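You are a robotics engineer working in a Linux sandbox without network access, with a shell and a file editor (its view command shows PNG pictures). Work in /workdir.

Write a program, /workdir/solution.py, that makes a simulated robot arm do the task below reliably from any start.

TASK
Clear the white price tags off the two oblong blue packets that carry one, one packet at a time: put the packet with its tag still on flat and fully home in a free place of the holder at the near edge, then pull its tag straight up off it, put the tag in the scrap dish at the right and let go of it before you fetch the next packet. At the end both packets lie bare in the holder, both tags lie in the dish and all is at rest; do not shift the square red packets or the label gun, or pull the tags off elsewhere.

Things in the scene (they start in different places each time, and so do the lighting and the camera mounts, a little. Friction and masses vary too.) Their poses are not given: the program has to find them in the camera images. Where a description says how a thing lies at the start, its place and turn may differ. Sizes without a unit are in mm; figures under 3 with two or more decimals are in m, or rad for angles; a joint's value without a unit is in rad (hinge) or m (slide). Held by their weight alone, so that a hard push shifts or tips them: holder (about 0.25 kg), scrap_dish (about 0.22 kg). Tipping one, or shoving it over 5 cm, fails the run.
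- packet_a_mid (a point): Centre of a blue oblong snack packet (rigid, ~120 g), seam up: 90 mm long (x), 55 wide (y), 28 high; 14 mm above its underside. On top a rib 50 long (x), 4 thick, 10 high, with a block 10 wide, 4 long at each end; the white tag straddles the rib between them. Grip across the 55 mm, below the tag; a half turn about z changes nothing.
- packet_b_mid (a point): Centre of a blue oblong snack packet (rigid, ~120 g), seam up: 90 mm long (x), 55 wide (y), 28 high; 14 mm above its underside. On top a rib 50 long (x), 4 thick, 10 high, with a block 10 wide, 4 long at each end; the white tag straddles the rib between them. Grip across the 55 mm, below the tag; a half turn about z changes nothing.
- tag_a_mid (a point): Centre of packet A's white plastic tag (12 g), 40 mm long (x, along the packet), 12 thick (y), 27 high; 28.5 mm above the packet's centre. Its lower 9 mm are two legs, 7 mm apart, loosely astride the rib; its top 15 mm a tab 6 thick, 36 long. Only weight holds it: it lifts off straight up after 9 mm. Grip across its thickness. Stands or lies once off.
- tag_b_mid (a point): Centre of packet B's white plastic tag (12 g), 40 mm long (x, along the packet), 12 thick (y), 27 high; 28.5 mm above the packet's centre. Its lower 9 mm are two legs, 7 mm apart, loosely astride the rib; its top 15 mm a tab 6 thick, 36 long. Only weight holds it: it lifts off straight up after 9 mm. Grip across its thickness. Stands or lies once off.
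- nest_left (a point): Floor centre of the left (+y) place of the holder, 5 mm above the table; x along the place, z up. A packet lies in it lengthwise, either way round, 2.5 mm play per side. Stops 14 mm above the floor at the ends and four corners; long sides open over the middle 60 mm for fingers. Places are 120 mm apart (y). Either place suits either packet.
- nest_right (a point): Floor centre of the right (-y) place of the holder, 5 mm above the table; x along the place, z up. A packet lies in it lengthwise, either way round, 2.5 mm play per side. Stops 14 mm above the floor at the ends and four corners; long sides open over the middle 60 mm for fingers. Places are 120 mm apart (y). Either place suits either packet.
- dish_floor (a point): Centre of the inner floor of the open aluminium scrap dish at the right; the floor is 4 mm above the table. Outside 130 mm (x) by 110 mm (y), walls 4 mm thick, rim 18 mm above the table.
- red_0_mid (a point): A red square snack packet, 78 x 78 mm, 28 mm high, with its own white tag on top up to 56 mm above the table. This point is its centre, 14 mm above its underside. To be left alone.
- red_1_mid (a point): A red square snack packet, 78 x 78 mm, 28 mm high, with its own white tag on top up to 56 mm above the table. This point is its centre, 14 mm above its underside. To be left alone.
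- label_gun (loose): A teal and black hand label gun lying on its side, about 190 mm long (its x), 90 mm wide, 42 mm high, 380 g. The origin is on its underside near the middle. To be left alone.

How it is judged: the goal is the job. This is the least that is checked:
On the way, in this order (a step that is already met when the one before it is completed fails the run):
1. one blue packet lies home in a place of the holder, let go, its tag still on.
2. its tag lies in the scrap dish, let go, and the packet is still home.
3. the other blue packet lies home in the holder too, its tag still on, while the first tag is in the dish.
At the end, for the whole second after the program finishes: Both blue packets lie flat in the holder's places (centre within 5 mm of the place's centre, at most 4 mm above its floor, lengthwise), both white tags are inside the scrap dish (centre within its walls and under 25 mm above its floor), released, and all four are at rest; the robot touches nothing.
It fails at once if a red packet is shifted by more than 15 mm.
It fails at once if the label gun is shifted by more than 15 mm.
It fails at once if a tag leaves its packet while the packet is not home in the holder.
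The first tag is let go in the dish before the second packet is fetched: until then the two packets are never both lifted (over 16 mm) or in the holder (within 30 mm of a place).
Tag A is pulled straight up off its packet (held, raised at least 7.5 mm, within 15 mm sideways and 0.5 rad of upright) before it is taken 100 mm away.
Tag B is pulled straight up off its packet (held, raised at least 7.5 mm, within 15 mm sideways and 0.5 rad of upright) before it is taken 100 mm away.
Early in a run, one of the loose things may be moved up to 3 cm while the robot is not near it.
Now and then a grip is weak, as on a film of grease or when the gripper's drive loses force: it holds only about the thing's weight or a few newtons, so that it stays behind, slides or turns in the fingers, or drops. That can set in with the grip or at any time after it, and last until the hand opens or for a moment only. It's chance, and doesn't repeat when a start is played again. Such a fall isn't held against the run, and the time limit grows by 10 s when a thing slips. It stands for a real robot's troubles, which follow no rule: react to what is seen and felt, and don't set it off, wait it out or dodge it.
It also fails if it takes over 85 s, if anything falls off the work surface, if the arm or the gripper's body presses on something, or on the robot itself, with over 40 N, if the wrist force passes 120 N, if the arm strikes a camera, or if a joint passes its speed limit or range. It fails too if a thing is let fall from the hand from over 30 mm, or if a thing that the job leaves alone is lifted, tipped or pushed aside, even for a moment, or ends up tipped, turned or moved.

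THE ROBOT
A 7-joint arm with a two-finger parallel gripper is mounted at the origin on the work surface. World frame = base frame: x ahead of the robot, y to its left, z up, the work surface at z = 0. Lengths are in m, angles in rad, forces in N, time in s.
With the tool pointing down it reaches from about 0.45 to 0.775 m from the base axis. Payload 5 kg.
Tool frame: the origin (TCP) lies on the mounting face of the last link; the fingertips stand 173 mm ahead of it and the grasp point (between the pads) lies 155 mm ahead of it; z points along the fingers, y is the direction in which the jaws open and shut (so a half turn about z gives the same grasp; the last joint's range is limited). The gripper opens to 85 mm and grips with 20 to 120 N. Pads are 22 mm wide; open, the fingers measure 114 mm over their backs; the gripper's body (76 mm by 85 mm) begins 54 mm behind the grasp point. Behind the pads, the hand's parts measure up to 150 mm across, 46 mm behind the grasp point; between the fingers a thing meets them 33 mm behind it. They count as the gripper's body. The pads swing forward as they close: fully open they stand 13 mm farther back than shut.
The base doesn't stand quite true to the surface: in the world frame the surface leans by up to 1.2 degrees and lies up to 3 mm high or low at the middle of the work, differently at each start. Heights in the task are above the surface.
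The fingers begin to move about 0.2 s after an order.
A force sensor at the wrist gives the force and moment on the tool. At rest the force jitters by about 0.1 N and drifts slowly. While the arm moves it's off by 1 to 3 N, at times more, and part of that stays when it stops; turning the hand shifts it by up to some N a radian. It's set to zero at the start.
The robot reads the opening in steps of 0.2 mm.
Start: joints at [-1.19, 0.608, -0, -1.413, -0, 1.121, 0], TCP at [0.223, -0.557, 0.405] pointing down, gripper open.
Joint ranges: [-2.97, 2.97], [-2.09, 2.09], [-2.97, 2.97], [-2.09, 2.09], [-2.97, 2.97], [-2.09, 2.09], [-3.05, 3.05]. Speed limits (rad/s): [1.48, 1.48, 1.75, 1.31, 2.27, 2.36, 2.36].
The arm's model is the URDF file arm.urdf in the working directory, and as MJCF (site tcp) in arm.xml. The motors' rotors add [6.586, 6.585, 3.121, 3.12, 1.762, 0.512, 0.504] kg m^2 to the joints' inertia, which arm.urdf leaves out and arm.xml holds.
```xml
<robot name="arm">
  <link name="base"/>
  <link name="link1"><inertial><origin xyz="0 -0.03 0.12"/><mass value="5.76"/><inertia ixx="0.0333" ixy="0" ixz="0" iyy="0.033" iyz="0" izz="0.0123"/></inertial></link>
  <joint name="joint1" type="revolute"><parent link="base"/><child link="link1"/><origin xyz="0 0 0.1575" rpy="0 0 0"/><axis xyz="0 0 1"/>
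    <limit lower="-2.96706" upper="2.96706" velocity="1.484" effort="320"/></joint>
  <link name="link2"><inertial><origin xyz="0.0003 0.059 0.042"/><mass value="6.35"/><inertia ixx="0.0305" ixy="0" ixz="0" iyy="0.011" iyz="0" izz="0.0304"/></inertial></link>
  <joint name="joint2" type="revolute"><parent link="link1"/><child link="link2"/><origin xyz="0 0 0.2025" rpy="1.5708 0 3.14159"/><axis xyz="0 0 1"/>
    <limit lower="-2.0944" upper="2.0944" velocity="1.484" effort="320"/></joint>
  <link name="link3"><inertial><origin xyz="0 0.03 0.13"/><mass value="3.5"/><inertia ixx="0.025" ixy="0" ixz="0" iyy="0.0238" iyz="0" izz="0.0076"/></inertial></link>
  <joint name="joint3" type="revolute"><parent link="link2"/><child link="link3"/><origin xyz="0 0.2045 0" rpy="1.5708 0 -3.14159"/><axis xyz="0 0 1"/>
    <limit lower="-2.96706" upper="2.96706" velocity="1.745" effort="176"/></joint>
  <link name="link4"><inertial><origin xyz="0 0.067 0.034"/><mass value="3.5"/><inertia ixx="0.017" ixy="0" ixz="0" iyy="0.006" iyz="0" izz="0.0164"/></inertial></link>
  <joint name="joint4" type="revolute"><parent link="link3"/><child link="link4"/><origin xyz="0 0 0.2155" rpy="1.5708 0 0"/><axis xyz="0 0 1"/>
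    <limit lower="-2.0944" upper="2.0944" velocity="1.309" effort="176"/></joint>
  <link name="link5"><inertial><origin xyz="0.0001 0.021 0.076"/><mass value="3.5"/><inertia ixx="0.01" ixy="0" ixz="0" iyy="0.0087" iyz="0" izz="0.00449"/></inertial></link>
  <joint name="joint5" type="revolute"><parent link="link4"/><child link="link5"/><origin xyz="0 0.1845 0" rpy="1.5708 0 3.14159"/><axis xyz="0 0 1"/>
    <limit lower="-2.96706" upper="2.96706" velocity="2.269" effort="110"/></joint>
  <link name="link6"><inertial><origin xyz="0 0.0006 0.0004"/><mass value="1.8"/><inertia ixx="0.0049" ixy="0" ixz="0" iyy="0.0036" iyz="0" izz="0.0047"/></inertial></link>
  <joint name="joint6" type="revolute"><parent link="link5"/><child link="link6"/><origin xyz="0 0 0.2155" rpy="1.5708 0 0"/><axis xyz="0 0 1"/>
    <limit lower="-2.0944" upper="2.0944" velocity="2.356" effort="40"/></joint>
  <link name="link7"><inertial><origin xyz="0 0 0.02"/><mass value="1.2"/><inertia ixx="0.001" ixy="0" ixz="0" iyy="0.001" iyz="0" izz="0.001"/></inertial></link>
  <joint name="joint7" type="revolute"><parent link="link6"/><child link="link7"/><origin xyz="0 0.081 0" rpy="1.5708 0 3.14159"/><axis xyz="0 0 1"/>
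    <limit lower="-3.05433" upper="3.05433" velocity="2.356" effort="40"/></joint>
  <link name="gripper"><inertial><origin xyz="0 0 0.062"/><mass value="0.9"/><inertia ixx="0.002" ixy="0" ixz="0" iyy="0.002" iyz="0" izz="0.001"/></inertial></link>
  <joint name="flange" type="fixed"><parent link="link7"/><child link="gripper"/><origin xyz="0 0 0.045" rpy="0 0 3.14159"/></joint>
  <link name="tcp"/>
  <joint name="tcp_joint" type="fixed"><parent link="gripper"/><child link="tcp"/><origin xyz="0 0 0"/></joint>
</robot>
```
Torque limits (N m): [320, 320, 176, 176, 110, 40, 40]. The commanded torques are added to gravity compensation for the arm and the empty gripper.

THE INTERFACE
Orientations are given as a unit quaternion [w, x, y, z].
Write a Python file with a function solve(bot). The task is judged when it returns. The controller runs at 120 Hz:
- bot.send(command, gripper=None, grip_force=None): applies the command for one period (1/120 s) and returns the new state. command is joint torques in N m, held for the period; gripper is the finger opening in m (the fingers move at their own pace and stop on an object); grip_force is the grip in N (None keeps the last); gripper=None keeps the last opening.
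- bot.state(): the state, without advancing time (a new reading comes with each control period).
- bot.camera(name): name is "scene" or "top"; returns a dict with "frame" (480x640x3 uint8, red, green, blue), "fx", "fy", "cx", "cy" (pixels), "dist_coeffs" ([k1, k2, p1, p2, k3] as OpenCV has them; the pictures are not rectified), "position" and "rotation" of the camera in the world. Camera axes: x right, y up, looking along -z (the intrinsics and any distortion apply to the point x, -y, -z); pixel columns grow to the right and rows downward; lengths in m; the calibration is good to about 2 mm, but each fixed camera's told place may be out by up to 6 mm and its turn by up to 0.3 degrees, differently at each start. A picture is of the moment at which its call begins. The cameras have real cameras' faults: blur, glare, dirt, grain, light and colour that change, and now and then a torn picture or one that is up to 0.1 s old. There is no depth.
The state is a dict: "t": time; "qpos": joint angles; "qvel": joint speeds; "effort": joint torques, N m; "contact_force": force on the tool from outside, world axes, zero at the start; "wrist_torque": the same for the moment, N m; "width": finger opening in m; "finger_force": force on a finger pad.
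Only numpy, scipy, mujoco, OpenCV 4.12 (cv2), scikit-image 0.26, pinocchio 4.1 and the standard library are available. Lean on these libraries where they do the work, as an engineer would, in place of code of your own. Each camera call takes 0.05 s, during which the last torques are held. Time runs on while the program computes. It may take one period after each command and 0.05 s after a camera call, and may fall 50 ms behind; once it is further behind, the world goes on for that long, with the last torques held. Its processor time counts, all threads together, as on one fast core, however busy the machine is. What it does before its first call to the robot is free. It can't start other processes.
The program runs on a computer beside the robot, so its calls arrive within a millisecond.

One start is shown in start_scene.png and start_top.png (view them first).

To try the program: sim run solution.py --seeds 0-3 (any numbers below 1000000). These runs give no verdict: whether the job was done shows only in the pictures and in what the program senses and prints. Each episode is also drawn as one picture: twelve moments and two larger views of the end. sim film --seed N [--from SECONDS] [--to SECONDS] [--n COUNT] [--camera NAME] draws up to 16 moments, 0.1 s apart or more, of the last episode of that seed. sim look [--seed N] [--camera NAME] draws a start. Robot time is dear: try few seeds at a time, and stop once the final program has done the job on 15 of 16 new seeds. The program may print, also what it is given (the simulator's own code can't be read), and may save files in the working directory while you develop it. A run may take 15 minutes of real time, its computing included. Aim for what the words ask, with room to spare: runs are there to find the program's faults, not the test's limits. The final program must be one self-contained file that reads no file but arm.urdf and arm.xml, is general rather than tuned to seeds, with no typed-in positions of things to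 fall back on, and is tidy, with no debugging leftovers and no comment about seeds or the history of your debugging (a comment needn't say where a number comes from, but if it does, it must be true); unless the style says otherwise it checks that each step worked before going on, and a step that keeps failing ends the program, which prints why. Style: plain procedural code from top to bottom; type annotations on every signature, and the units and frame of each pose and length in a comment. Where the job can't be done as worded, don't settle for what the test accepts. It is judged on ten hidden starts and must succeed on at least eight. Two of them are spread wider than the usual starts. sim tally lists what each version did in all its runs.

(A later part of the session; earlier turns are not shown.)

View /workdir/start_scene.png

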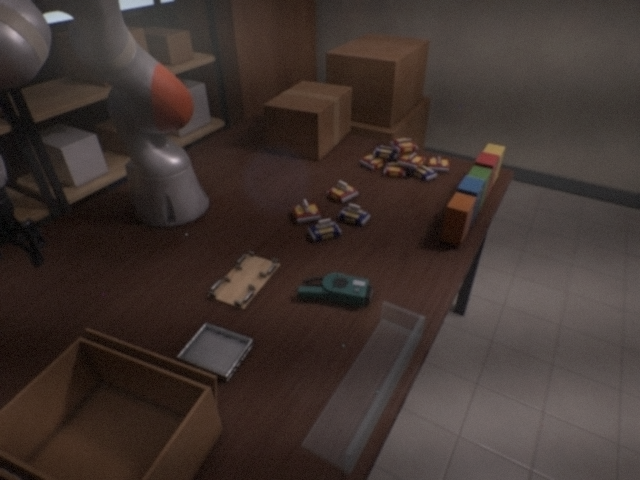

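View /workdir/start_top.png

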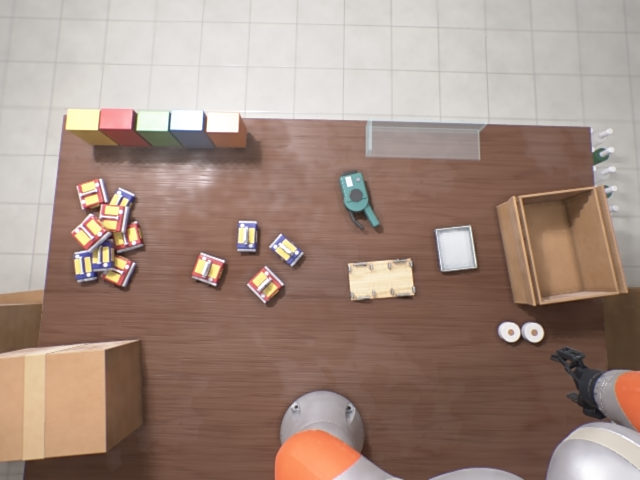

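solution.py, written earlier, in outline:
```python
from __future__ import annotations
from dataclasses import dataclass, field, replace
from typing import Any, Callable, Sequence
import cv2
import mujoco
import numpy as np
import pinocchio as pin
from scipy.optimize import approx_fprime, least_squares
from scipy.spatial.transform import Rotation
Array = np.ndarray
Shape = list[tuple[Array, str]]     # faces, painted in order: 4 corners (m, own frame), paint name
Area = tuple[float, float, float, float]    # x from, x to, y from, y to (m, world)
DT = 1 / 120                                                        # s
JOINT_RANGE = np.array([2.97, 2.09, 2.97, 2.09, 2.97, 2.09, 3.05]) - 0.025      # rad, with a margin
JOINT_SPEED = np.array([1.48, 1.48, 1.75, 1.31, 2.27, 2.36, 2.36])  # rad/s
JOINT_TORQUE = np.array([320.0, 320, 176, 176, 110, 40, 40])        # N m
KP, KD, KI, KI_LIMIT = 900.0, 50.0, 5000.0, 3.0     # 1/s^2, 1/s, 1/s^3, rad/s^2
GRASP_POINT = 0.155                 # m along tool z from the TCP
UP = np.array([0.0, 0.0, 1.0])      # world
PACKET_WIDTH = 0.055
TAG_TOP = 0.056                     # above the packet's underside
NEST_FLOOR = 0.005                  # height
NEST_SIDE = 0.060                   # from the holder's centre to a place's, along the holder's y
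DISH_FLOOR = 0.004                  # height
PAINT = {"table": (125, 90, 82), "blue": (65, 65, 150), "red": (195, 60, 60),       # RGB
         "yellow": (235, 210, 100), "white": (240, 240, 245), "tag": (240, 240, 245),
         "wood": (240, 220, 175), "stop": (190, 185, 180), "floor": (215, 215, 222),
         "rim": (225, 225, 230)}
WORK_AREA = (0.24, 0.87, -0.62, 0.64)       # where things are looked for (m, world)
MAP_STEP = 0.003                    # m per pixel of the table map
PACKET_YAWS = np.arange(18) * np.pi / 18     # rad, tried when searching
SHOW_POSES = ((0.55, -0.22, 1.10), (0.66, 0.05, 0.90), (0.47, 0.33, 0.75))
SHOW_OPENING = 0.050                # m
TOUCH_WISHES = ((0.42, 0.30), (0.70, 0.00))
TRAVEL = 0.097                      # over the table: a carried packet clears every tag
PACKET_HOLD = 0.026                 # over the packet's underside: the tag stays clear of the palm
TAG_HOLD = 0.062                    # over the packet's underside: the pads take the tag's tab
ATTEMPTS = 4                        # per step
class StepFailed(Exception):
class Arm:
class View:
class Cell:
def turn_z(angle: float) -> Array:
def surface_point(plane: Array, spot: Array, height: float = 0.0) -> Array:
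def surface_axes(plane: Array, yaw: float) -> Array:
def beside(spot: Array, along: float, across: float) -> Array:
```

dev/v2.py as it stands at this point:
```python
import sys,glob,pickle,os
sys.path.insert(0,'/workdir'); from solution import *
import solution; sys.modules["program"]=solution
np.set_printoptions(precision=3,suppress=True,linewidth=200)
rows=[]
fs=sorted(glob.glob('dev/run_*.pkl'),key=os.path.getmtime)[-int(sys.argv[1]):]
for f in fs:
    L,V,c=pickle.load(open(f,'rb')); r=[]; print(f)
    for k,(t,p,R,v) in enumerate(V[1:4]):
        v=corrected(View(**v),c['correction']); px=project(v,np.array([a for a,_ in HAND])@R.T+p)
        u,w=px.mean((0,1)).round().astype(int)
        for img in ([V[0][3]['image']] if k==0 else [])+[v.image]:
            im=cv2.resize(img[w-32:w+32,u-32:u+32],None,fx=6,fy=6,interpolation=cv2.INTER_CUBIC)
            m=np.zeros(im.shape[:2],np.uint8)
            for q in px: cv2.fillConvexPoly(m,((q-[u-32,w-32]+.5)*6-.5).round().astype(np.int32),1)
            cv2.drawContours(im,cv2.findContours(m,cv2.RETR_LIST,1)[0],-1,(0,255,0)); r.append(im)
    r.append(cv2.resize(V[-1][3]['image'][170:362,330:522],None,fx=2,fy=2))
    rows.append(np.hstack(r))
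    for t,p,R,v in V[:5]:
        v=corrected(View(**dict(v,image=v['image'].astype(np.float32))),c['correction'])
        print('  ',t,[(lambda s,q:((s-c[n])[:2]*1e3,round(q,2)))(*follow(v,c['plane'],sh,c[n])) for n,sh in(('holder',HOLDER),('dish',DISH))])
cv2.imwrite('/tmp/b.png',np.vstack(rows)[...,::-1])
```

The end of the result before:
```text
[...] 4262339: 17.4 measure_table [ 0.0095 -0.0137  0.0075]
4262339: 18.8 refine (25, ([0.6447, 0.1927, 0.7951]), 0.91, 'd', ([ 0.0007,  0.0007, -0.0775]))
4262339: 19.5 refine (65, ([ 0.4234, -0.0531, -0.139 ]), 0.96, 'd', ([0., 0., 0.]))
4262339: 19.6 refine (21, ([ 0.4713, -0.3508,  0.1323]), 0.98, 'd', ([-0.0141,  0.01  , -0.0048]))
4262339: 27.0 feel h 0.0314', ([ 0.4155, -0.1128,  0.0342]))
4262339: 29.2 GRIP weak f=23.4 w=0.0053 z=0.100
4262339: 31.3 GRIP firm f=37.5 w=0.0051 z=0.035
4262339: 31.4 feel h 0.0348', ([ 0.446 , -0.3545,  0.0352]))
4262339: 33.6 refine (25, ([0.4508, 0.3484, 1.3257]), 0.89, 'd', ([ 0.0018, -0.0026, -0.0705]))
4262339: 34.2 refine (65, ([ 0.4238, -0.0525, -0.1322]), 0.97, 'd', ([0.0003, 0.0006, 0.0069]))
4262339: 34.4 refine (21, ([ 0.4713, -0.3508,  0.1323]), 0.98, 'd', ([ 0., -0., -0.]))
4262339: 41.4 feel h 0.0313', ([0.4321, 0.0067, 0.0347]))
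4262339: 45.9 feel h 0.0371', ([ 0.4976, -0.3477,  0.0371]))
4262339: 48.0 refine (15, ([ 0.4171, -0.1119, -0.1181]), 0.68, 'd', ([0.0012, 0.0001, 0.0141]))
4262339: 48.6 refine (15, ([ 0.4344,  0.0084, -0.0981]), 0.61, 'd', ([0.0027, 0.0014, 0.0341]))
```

```bash
cd /workdir; cat > dev/v3.py <<'E'
import sys,glob,pickle,os
sys.path.insert(0,'/workdir'); from solution import *
import solution; sys.modules["program"]=solution
np.set_printoptions(precision=4,suppress=True,linewidth=200)
def load(k):
    L,V,c=pickle.load(open('dev/run_%s.pkl'%k,'rb'))
    return L,[corrected(View(**dict(v,image=v['image'].astype(np.float32))),c['correction']) for *_,v in V],c
def crop(v,pl,s,sh,n=22,f=10):
    px=project(v,corners_at(sh,pl,s)); u,w=px.mean((0,1)).round().astype(int)
    im=cv2.resize(v.image[w-n:w+n,u-n:u+n],None,fx=f,fy=f,interpolation=cv2.INTER_CUBIC).clip(0,255).astype(np.uint8); im2=im.copy()
    for q,(_,p) in zip(px,sh):
        if p in PAINT or 'flank' in p: cv2.polylines(im2,[((q-[u-n,w-n]+.5)*f-.5).round().astype(np.int32)],True,(0,255,0))
    return np.vstack([im,im2])
if __name__=='__main__':
  r=[]
  for k,i,s in(('4212623',5,[.494,.4529,1.4071]),('3995192',5,[.3957,.3962,1.2802]),('3733893',4,[.5838,.391,.248]),('3908933',5,[.4473,.4018,1.9204])):
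    L,V,c=load(k); r.append(crop(V[i],c['plane'],np.array(s),BLUE_PACKET))
  L,V,c=load('4212623'); a=cv2.resize(V[-1].image[200:310,300:520],None,fx=4,fy=4,interpolation=cv2.INTER_CUBIC).clip(0,255).astype(np.uint8)
  b=cv2.resize(pickle.load(open('dev/run_3704328.pkl','rb'))[1][0][3]['image'][160:380,130:570],None,fx=2,fy=2)
  cv2.imwrite('/tmp/b.png',np.vstack([np.hstack(r),np.hstack([a,b])])[...,::-1])
  L,V,c=load('3734710')
  l=max(L,key=lambda l:np.linalg.norm(l[2])); print(l, min(l[7][3] for l in L))
E
python3 dev/v3.py; (for s in $(seq 100 159); do sim look --seed $s --camera top; done) | tail -1
```

View /tmp/b.png

```text
(26.6833, array([ 0.3856, -0.2544,  0.0272]), array([-10.7556,   5.4834,  66.3343]), array([1.4336, 2.043 , 0.0415]), 0.054285, 46.91708564758301, 0.037000000000000005, array([-0.6058,  0.7456,  0.019 , -1.9464, -0.0025,  0.4379, -0.4219])) -2.058243534957824
picture: /workdir/pics/look_108.png
```

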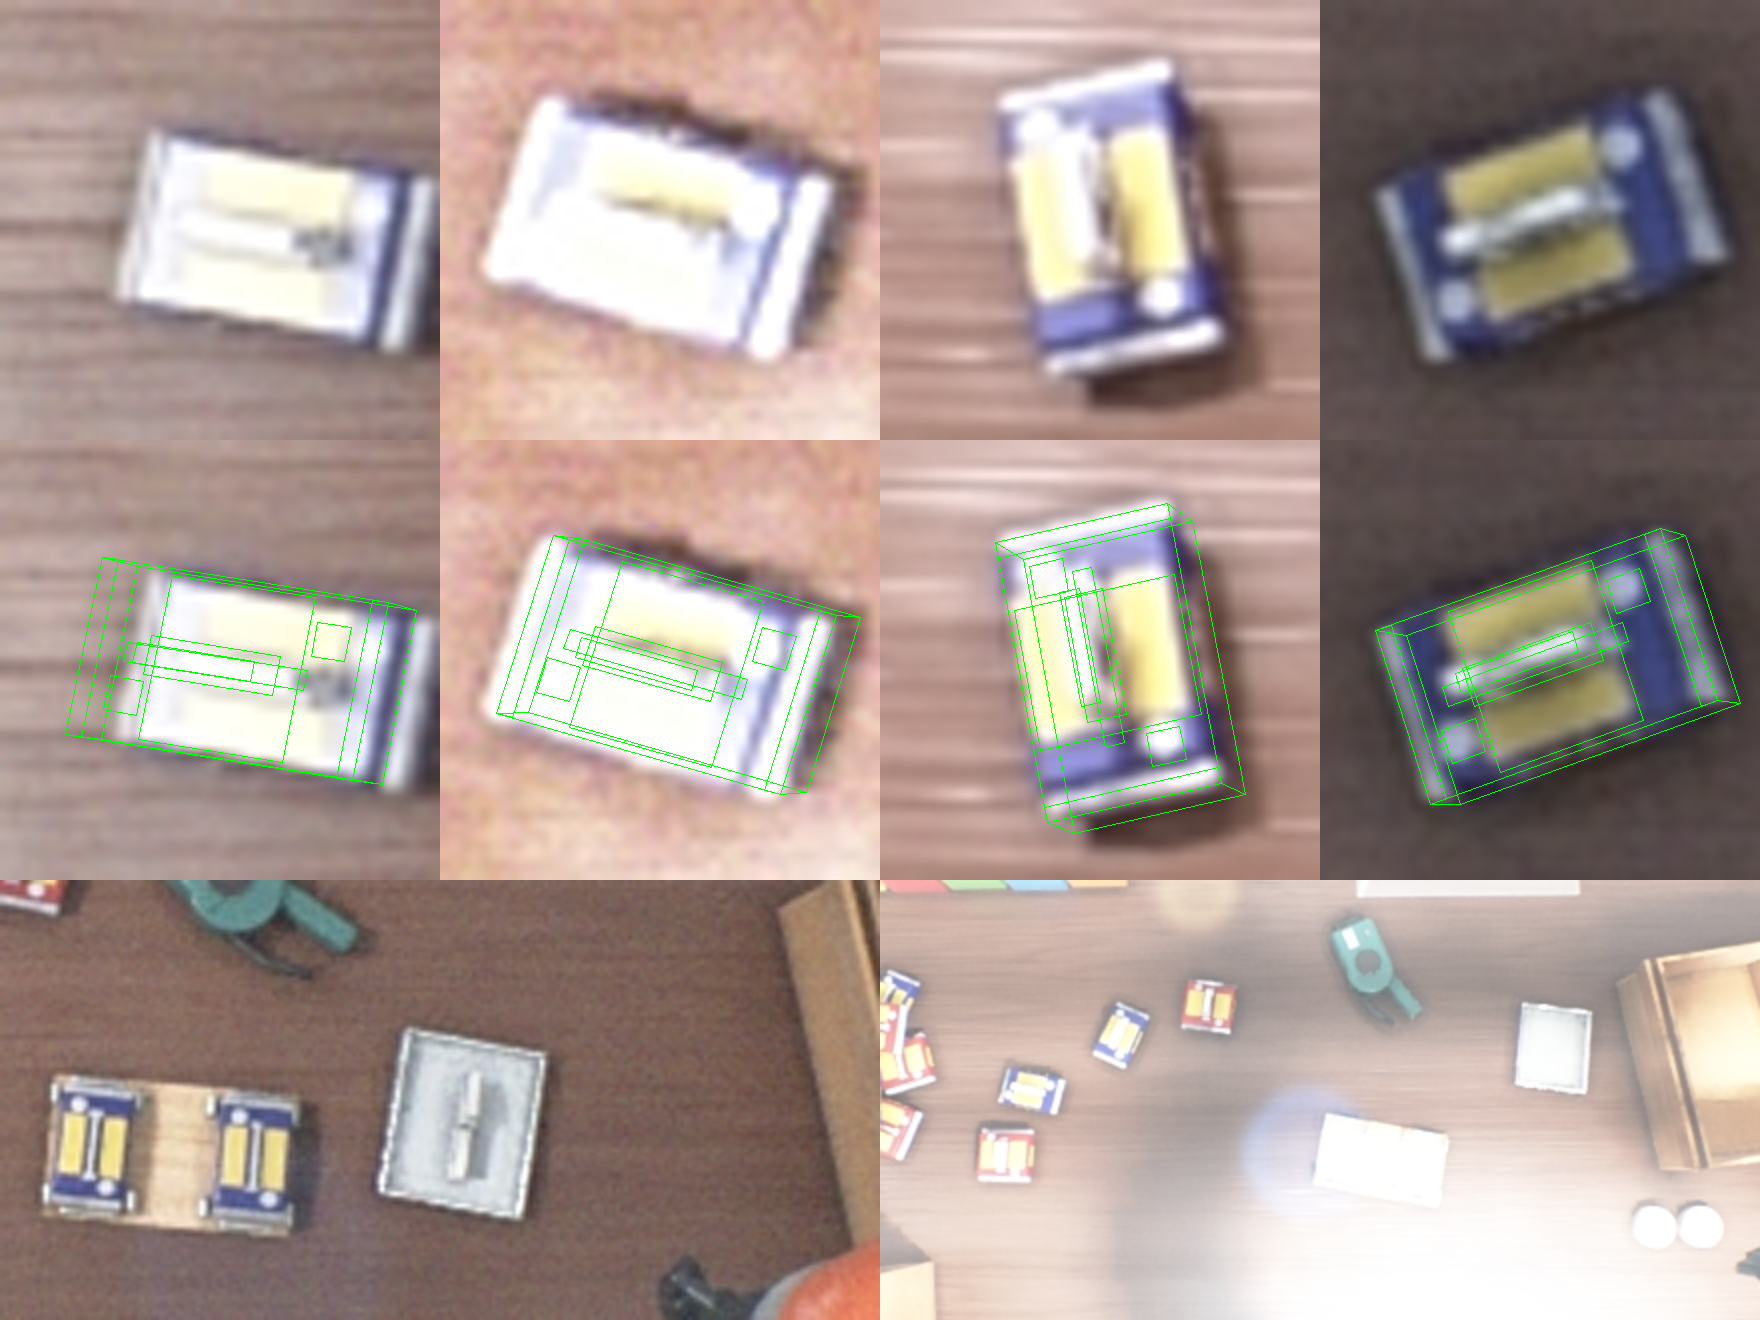

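```bash
cd /workdir; cat > dev/t4.py <<'E'
exec(open('dev/v3.py').read().split("if __name__")[0])
cv2.setNumThreads(1)
names='topL topW shL shz crx crz crw yL yW dx dy ds ribL ribW lowz syL sy0 sy1'.split()
G0=np.array([35,24,40,22,40,16,27.5,22,24,29,13,10.5,29,3.5,6,22,8,20.])
def shape(g,tag=True):
    tL,tW,sL,sz,cx,cz,cw,yL,yW,dx,dy,ds,rL,rW,lz,syL,s0,s1=g
    sh=[]
    sh+=block(0,0,2*sL,55,lz,sz,'blue','flank')[:4]
    for s in(-1,1): sh+=block(s*(cx+45)/2,0,45-cx,2*cw,cz-5,cz,'crimp','crimp')
    sh+=[f for f in block(0,0,2*sL,55,cz,sz,'blue','flank')[:4]]
    foot=patch(0,0,2*sL,55,sz,'')[0][0]; top=patch(0,0,2*tL,2*tW,28,'')[0][0]
    sh+=[(np.array([foot[i-1],foot[i],top[i],top[i-1]]),'flank %d'%i) for i in range(4)]+[(top,'blue')]
    b=block(0,0,2*syL,55.2,s0,s1,'x','label'); sh+=[b[1],b[3]]
    sh+=patch(0,0,2*yL,2*yW,28,'yellow')
    for s in(-1,1): sh+=patch(s*dx,s*dy,ds,ds,28,'white')
    sh+=block(0,0,2*rL,2*rW,28,38,'stop','rib')
    sh+=block(0,0,40,12,29,41,'tag','tag')+block(0,0,36,6,41,56,'tag','tag')
    return sh
data=[]
for f in sorted(glob.glob('dev/run_*.pkl')):
    L,V,c=load(f[8:-4]) if '3704328' not in f else (0,0,None)
    if c is None: continue
    for s in search(V[4],c['plane'],WORK_AREA,BLUE_PACKET,PACKET_YAWS,2):
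        s,q=refine(V[4],c['plane'],BLUE_PACKET,s)
        if '4212623' in f and s[1]>.4: s[1]-=.011
        data.append([V[4],c['plane'],s])
print(len(data))
paints=np.unique([p for _,p in shape(G0)],return_inverse=True)[1]+1
def prep(v,pl,s):
    px=project(v,corners_at(shape(G0),pl,s)); low=np.floor(px.min((0,1))).astype(int)-8; high=np.ceil(px.max((0,1))).astype(int)+9
    used=cv2.dilate((coverage(px-low,paints,high-low)[...,0]<.5).astype(np.uint8),cv2.getStructuringElement(2,(9,9)))
    r,cc=np.nonzero(used); w=np.s_[low[1]:high[1],low[0]:high[0]]
    seen=cv2.GaussianBlur(v.image[w],(0,0),.8)[r,cc]; sl=np.c_[r-r.mean(),cc-cc.mean()]/30
    def f(shp,d):
        sh=coverage(project(v,corners_at(shp,pl,s+d*[.001,.001,.02]))-low,paints,high-low)[r,cc]
        B=np.hstack([sh,sl,sh[:,:1]*sl]); return ((B@np.linalg.solve(B.T@B+.01*np.eye(B.shape[1]),B.T@seen)-seen)/seen.std(0).mean()).ravel()
    return f
F=[prep(*d) for d in data]; C=np.zeros((len(F),3)); g=G0.copy()
def allres(g,C): o=shape(g); return [f(o,c) for f,c in zip(F,C)]
for it in range(12):
    r=np.concatenate(allres(g,C)); w=(1+(r/.3)**2)**-.25; J=[]
    fg=list(range(len(g))) if it>1 else []
    for i in fg:
        e=np.zeros(len(g));e[i]=.8; J.append((np.concatenate(allres(g+e,C))-np.concatenate(allres(g-e,C)))/1.6)
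    for i in range(3):
        e=np.zeros(3);e[i]=.8; d=[(a-b)/1.6 for a,b in zip(allres(g,C+e),allres(g,C-e))]
        for k in range(len(F)): J.append(np.concatenate([x if j==k else 0*x for j,x in enumerate(d)]))
    J=np.array(J).T*w[:,None]; lam=np.r_[np.full(len(fg),.3),np.full(C.size,.01)]; x0=np.r_[(g-G0)[fg],C.T.ravel()]
    dx=-np.linalg.solve(J.T@J+np.diag(lam),J.T@(r*w)+lam*x0)
    g[fg]+=dx[:len(fg)]; C+=dx[len(fg):].reshape(3,-1).T; print(it,r.std(),flush=True)
print(dict(zip(names,g.round(1).tolist())))
for d,c,r in zip(data,C,allres(g,C)): print(d[2],c.round(1),r.std().round(2)); d[2]=d[2]+c*[.001,.001,.02]
data.sort(key=lambda d:-d[2][1])
cv2.imwrite('/tmp/b.png',np.vstack([np.hstack([crop(v,pl,s,shape(g),f=9) for v,pl,s in data[k:k+5]]) for k in(0,5)])[...,::-1])
pickle.dump([(v.__dict__,pl,s) for v,pl,s in data],open('dev/packets.pkl','wb'))
E
export OMP_NUM_THREADS=1 OPENBLAS_NUM_THREADS=1; time python3 dev/t4.py
```

View /tmp/b.png

```text
24
0 0.27919452814152723
1 0.26031303482792867
2 0.25616681037211353
3 0.24146607390589012
4 0.23619421856930564
5 0.23380500307928218
6 0.23331227303441923
7 0.2327294092298219
8 0.23248883523193972
9 0.23183154579127935
10 0.2317079395360349
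11 0.23122278662949644
{'topL': 37.0, 'topW': 26.3, 'shL': 38.2, 'shz': 26.6, 'crx': 39.7, 'crz': 18.2, 'crw': 27.6, 'yL': 23.5, 'yW': 24.8, 'dx': 30.1, 'dy': 14.2, 'ds': 10.3, 'ribL': 25.9, 'ribW': 4.3, 'lowz': 0.2, 'syL': 18.2, 'sy0': 10.5, 'sy1': 21.8}
[0.4199 0.4592 2.4417] [-0.8  1.7 -0.2] 0.28
[0.5837 0.3912 0.2513] [ 1.6  1.  -0.1] 0.3
[0.518  0.4065 0.4113] [ 0.9  0.9 -0.3] 0.25
[0.5747 0.1977 2.3548] [ 2.3  2.2 -0.3] 0.27
[0.6956 0.13   0.2702] [ 1.8  1.2 -0.3] 0.22
[0.5198 0.4229 0.9335] [ 0.1  2.4 -0.2] 0.17
[ 0.6807  0.133  -0.009 ] [ 1.9  0.4 -0.8] 0.26
[0.4714 0.2181 1.6588] [ 0.2  1.1 -0. ] 0.2
[0.5842 0.1244 0.0425] [-0.9  0.3 -0.2] 0.17
[0.6754 0.2181 2.1717] [ 1.8  1.2 -0.3] 0.18
[0.611  0.3502 1.0371] [1.2 1.7 0.1] 0.27
[0.5681 0.1468 0.4953] [ 0.4  0.7 -0.6] 0.27
[0.4939 0.1487 2.9139] [ 0.5  0.8 -0.6] 0.17
[0.4472 0.4019 1.9181] [-0.2  2.1 -0.3] 0.22
[0.3897 0.2305 0.7023] [-0.   1.6 -0.4] 0.2
[0.5413 0.1339 0.9141] [ 0.3  1.3 -1.4] 0.22
[0.6664 0.2332 2.7226] [ 0.5  0.3 -0.8] 0.22
[0.6404 0.0386 0.5987] [ 2.  -0.9 -0.6] 0.19
[ 0.661   0.2221 -0.    ] [ 2.  -0.3 -0.8] 0.25
[0.3955 0.3962 1.2796] [ 1.3  2.3 -0.1] 0.31
[0.5906 0.1684 1.7848] [ 0.   1.1 -0.6] 0.18
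[0.4919 0.4433 1.4636] [-0.9 -2.6 -3.7] 0.19
[0.6447 0.1928 0.7934] [ 2.   0.2 -0.1] 0.24
[0.4514 0.3486 1.314 ] [ 0.9  1.8 -0.3] 0.26

real	0m55.003s
user	0m53.381s
sys	0m0.976s
```

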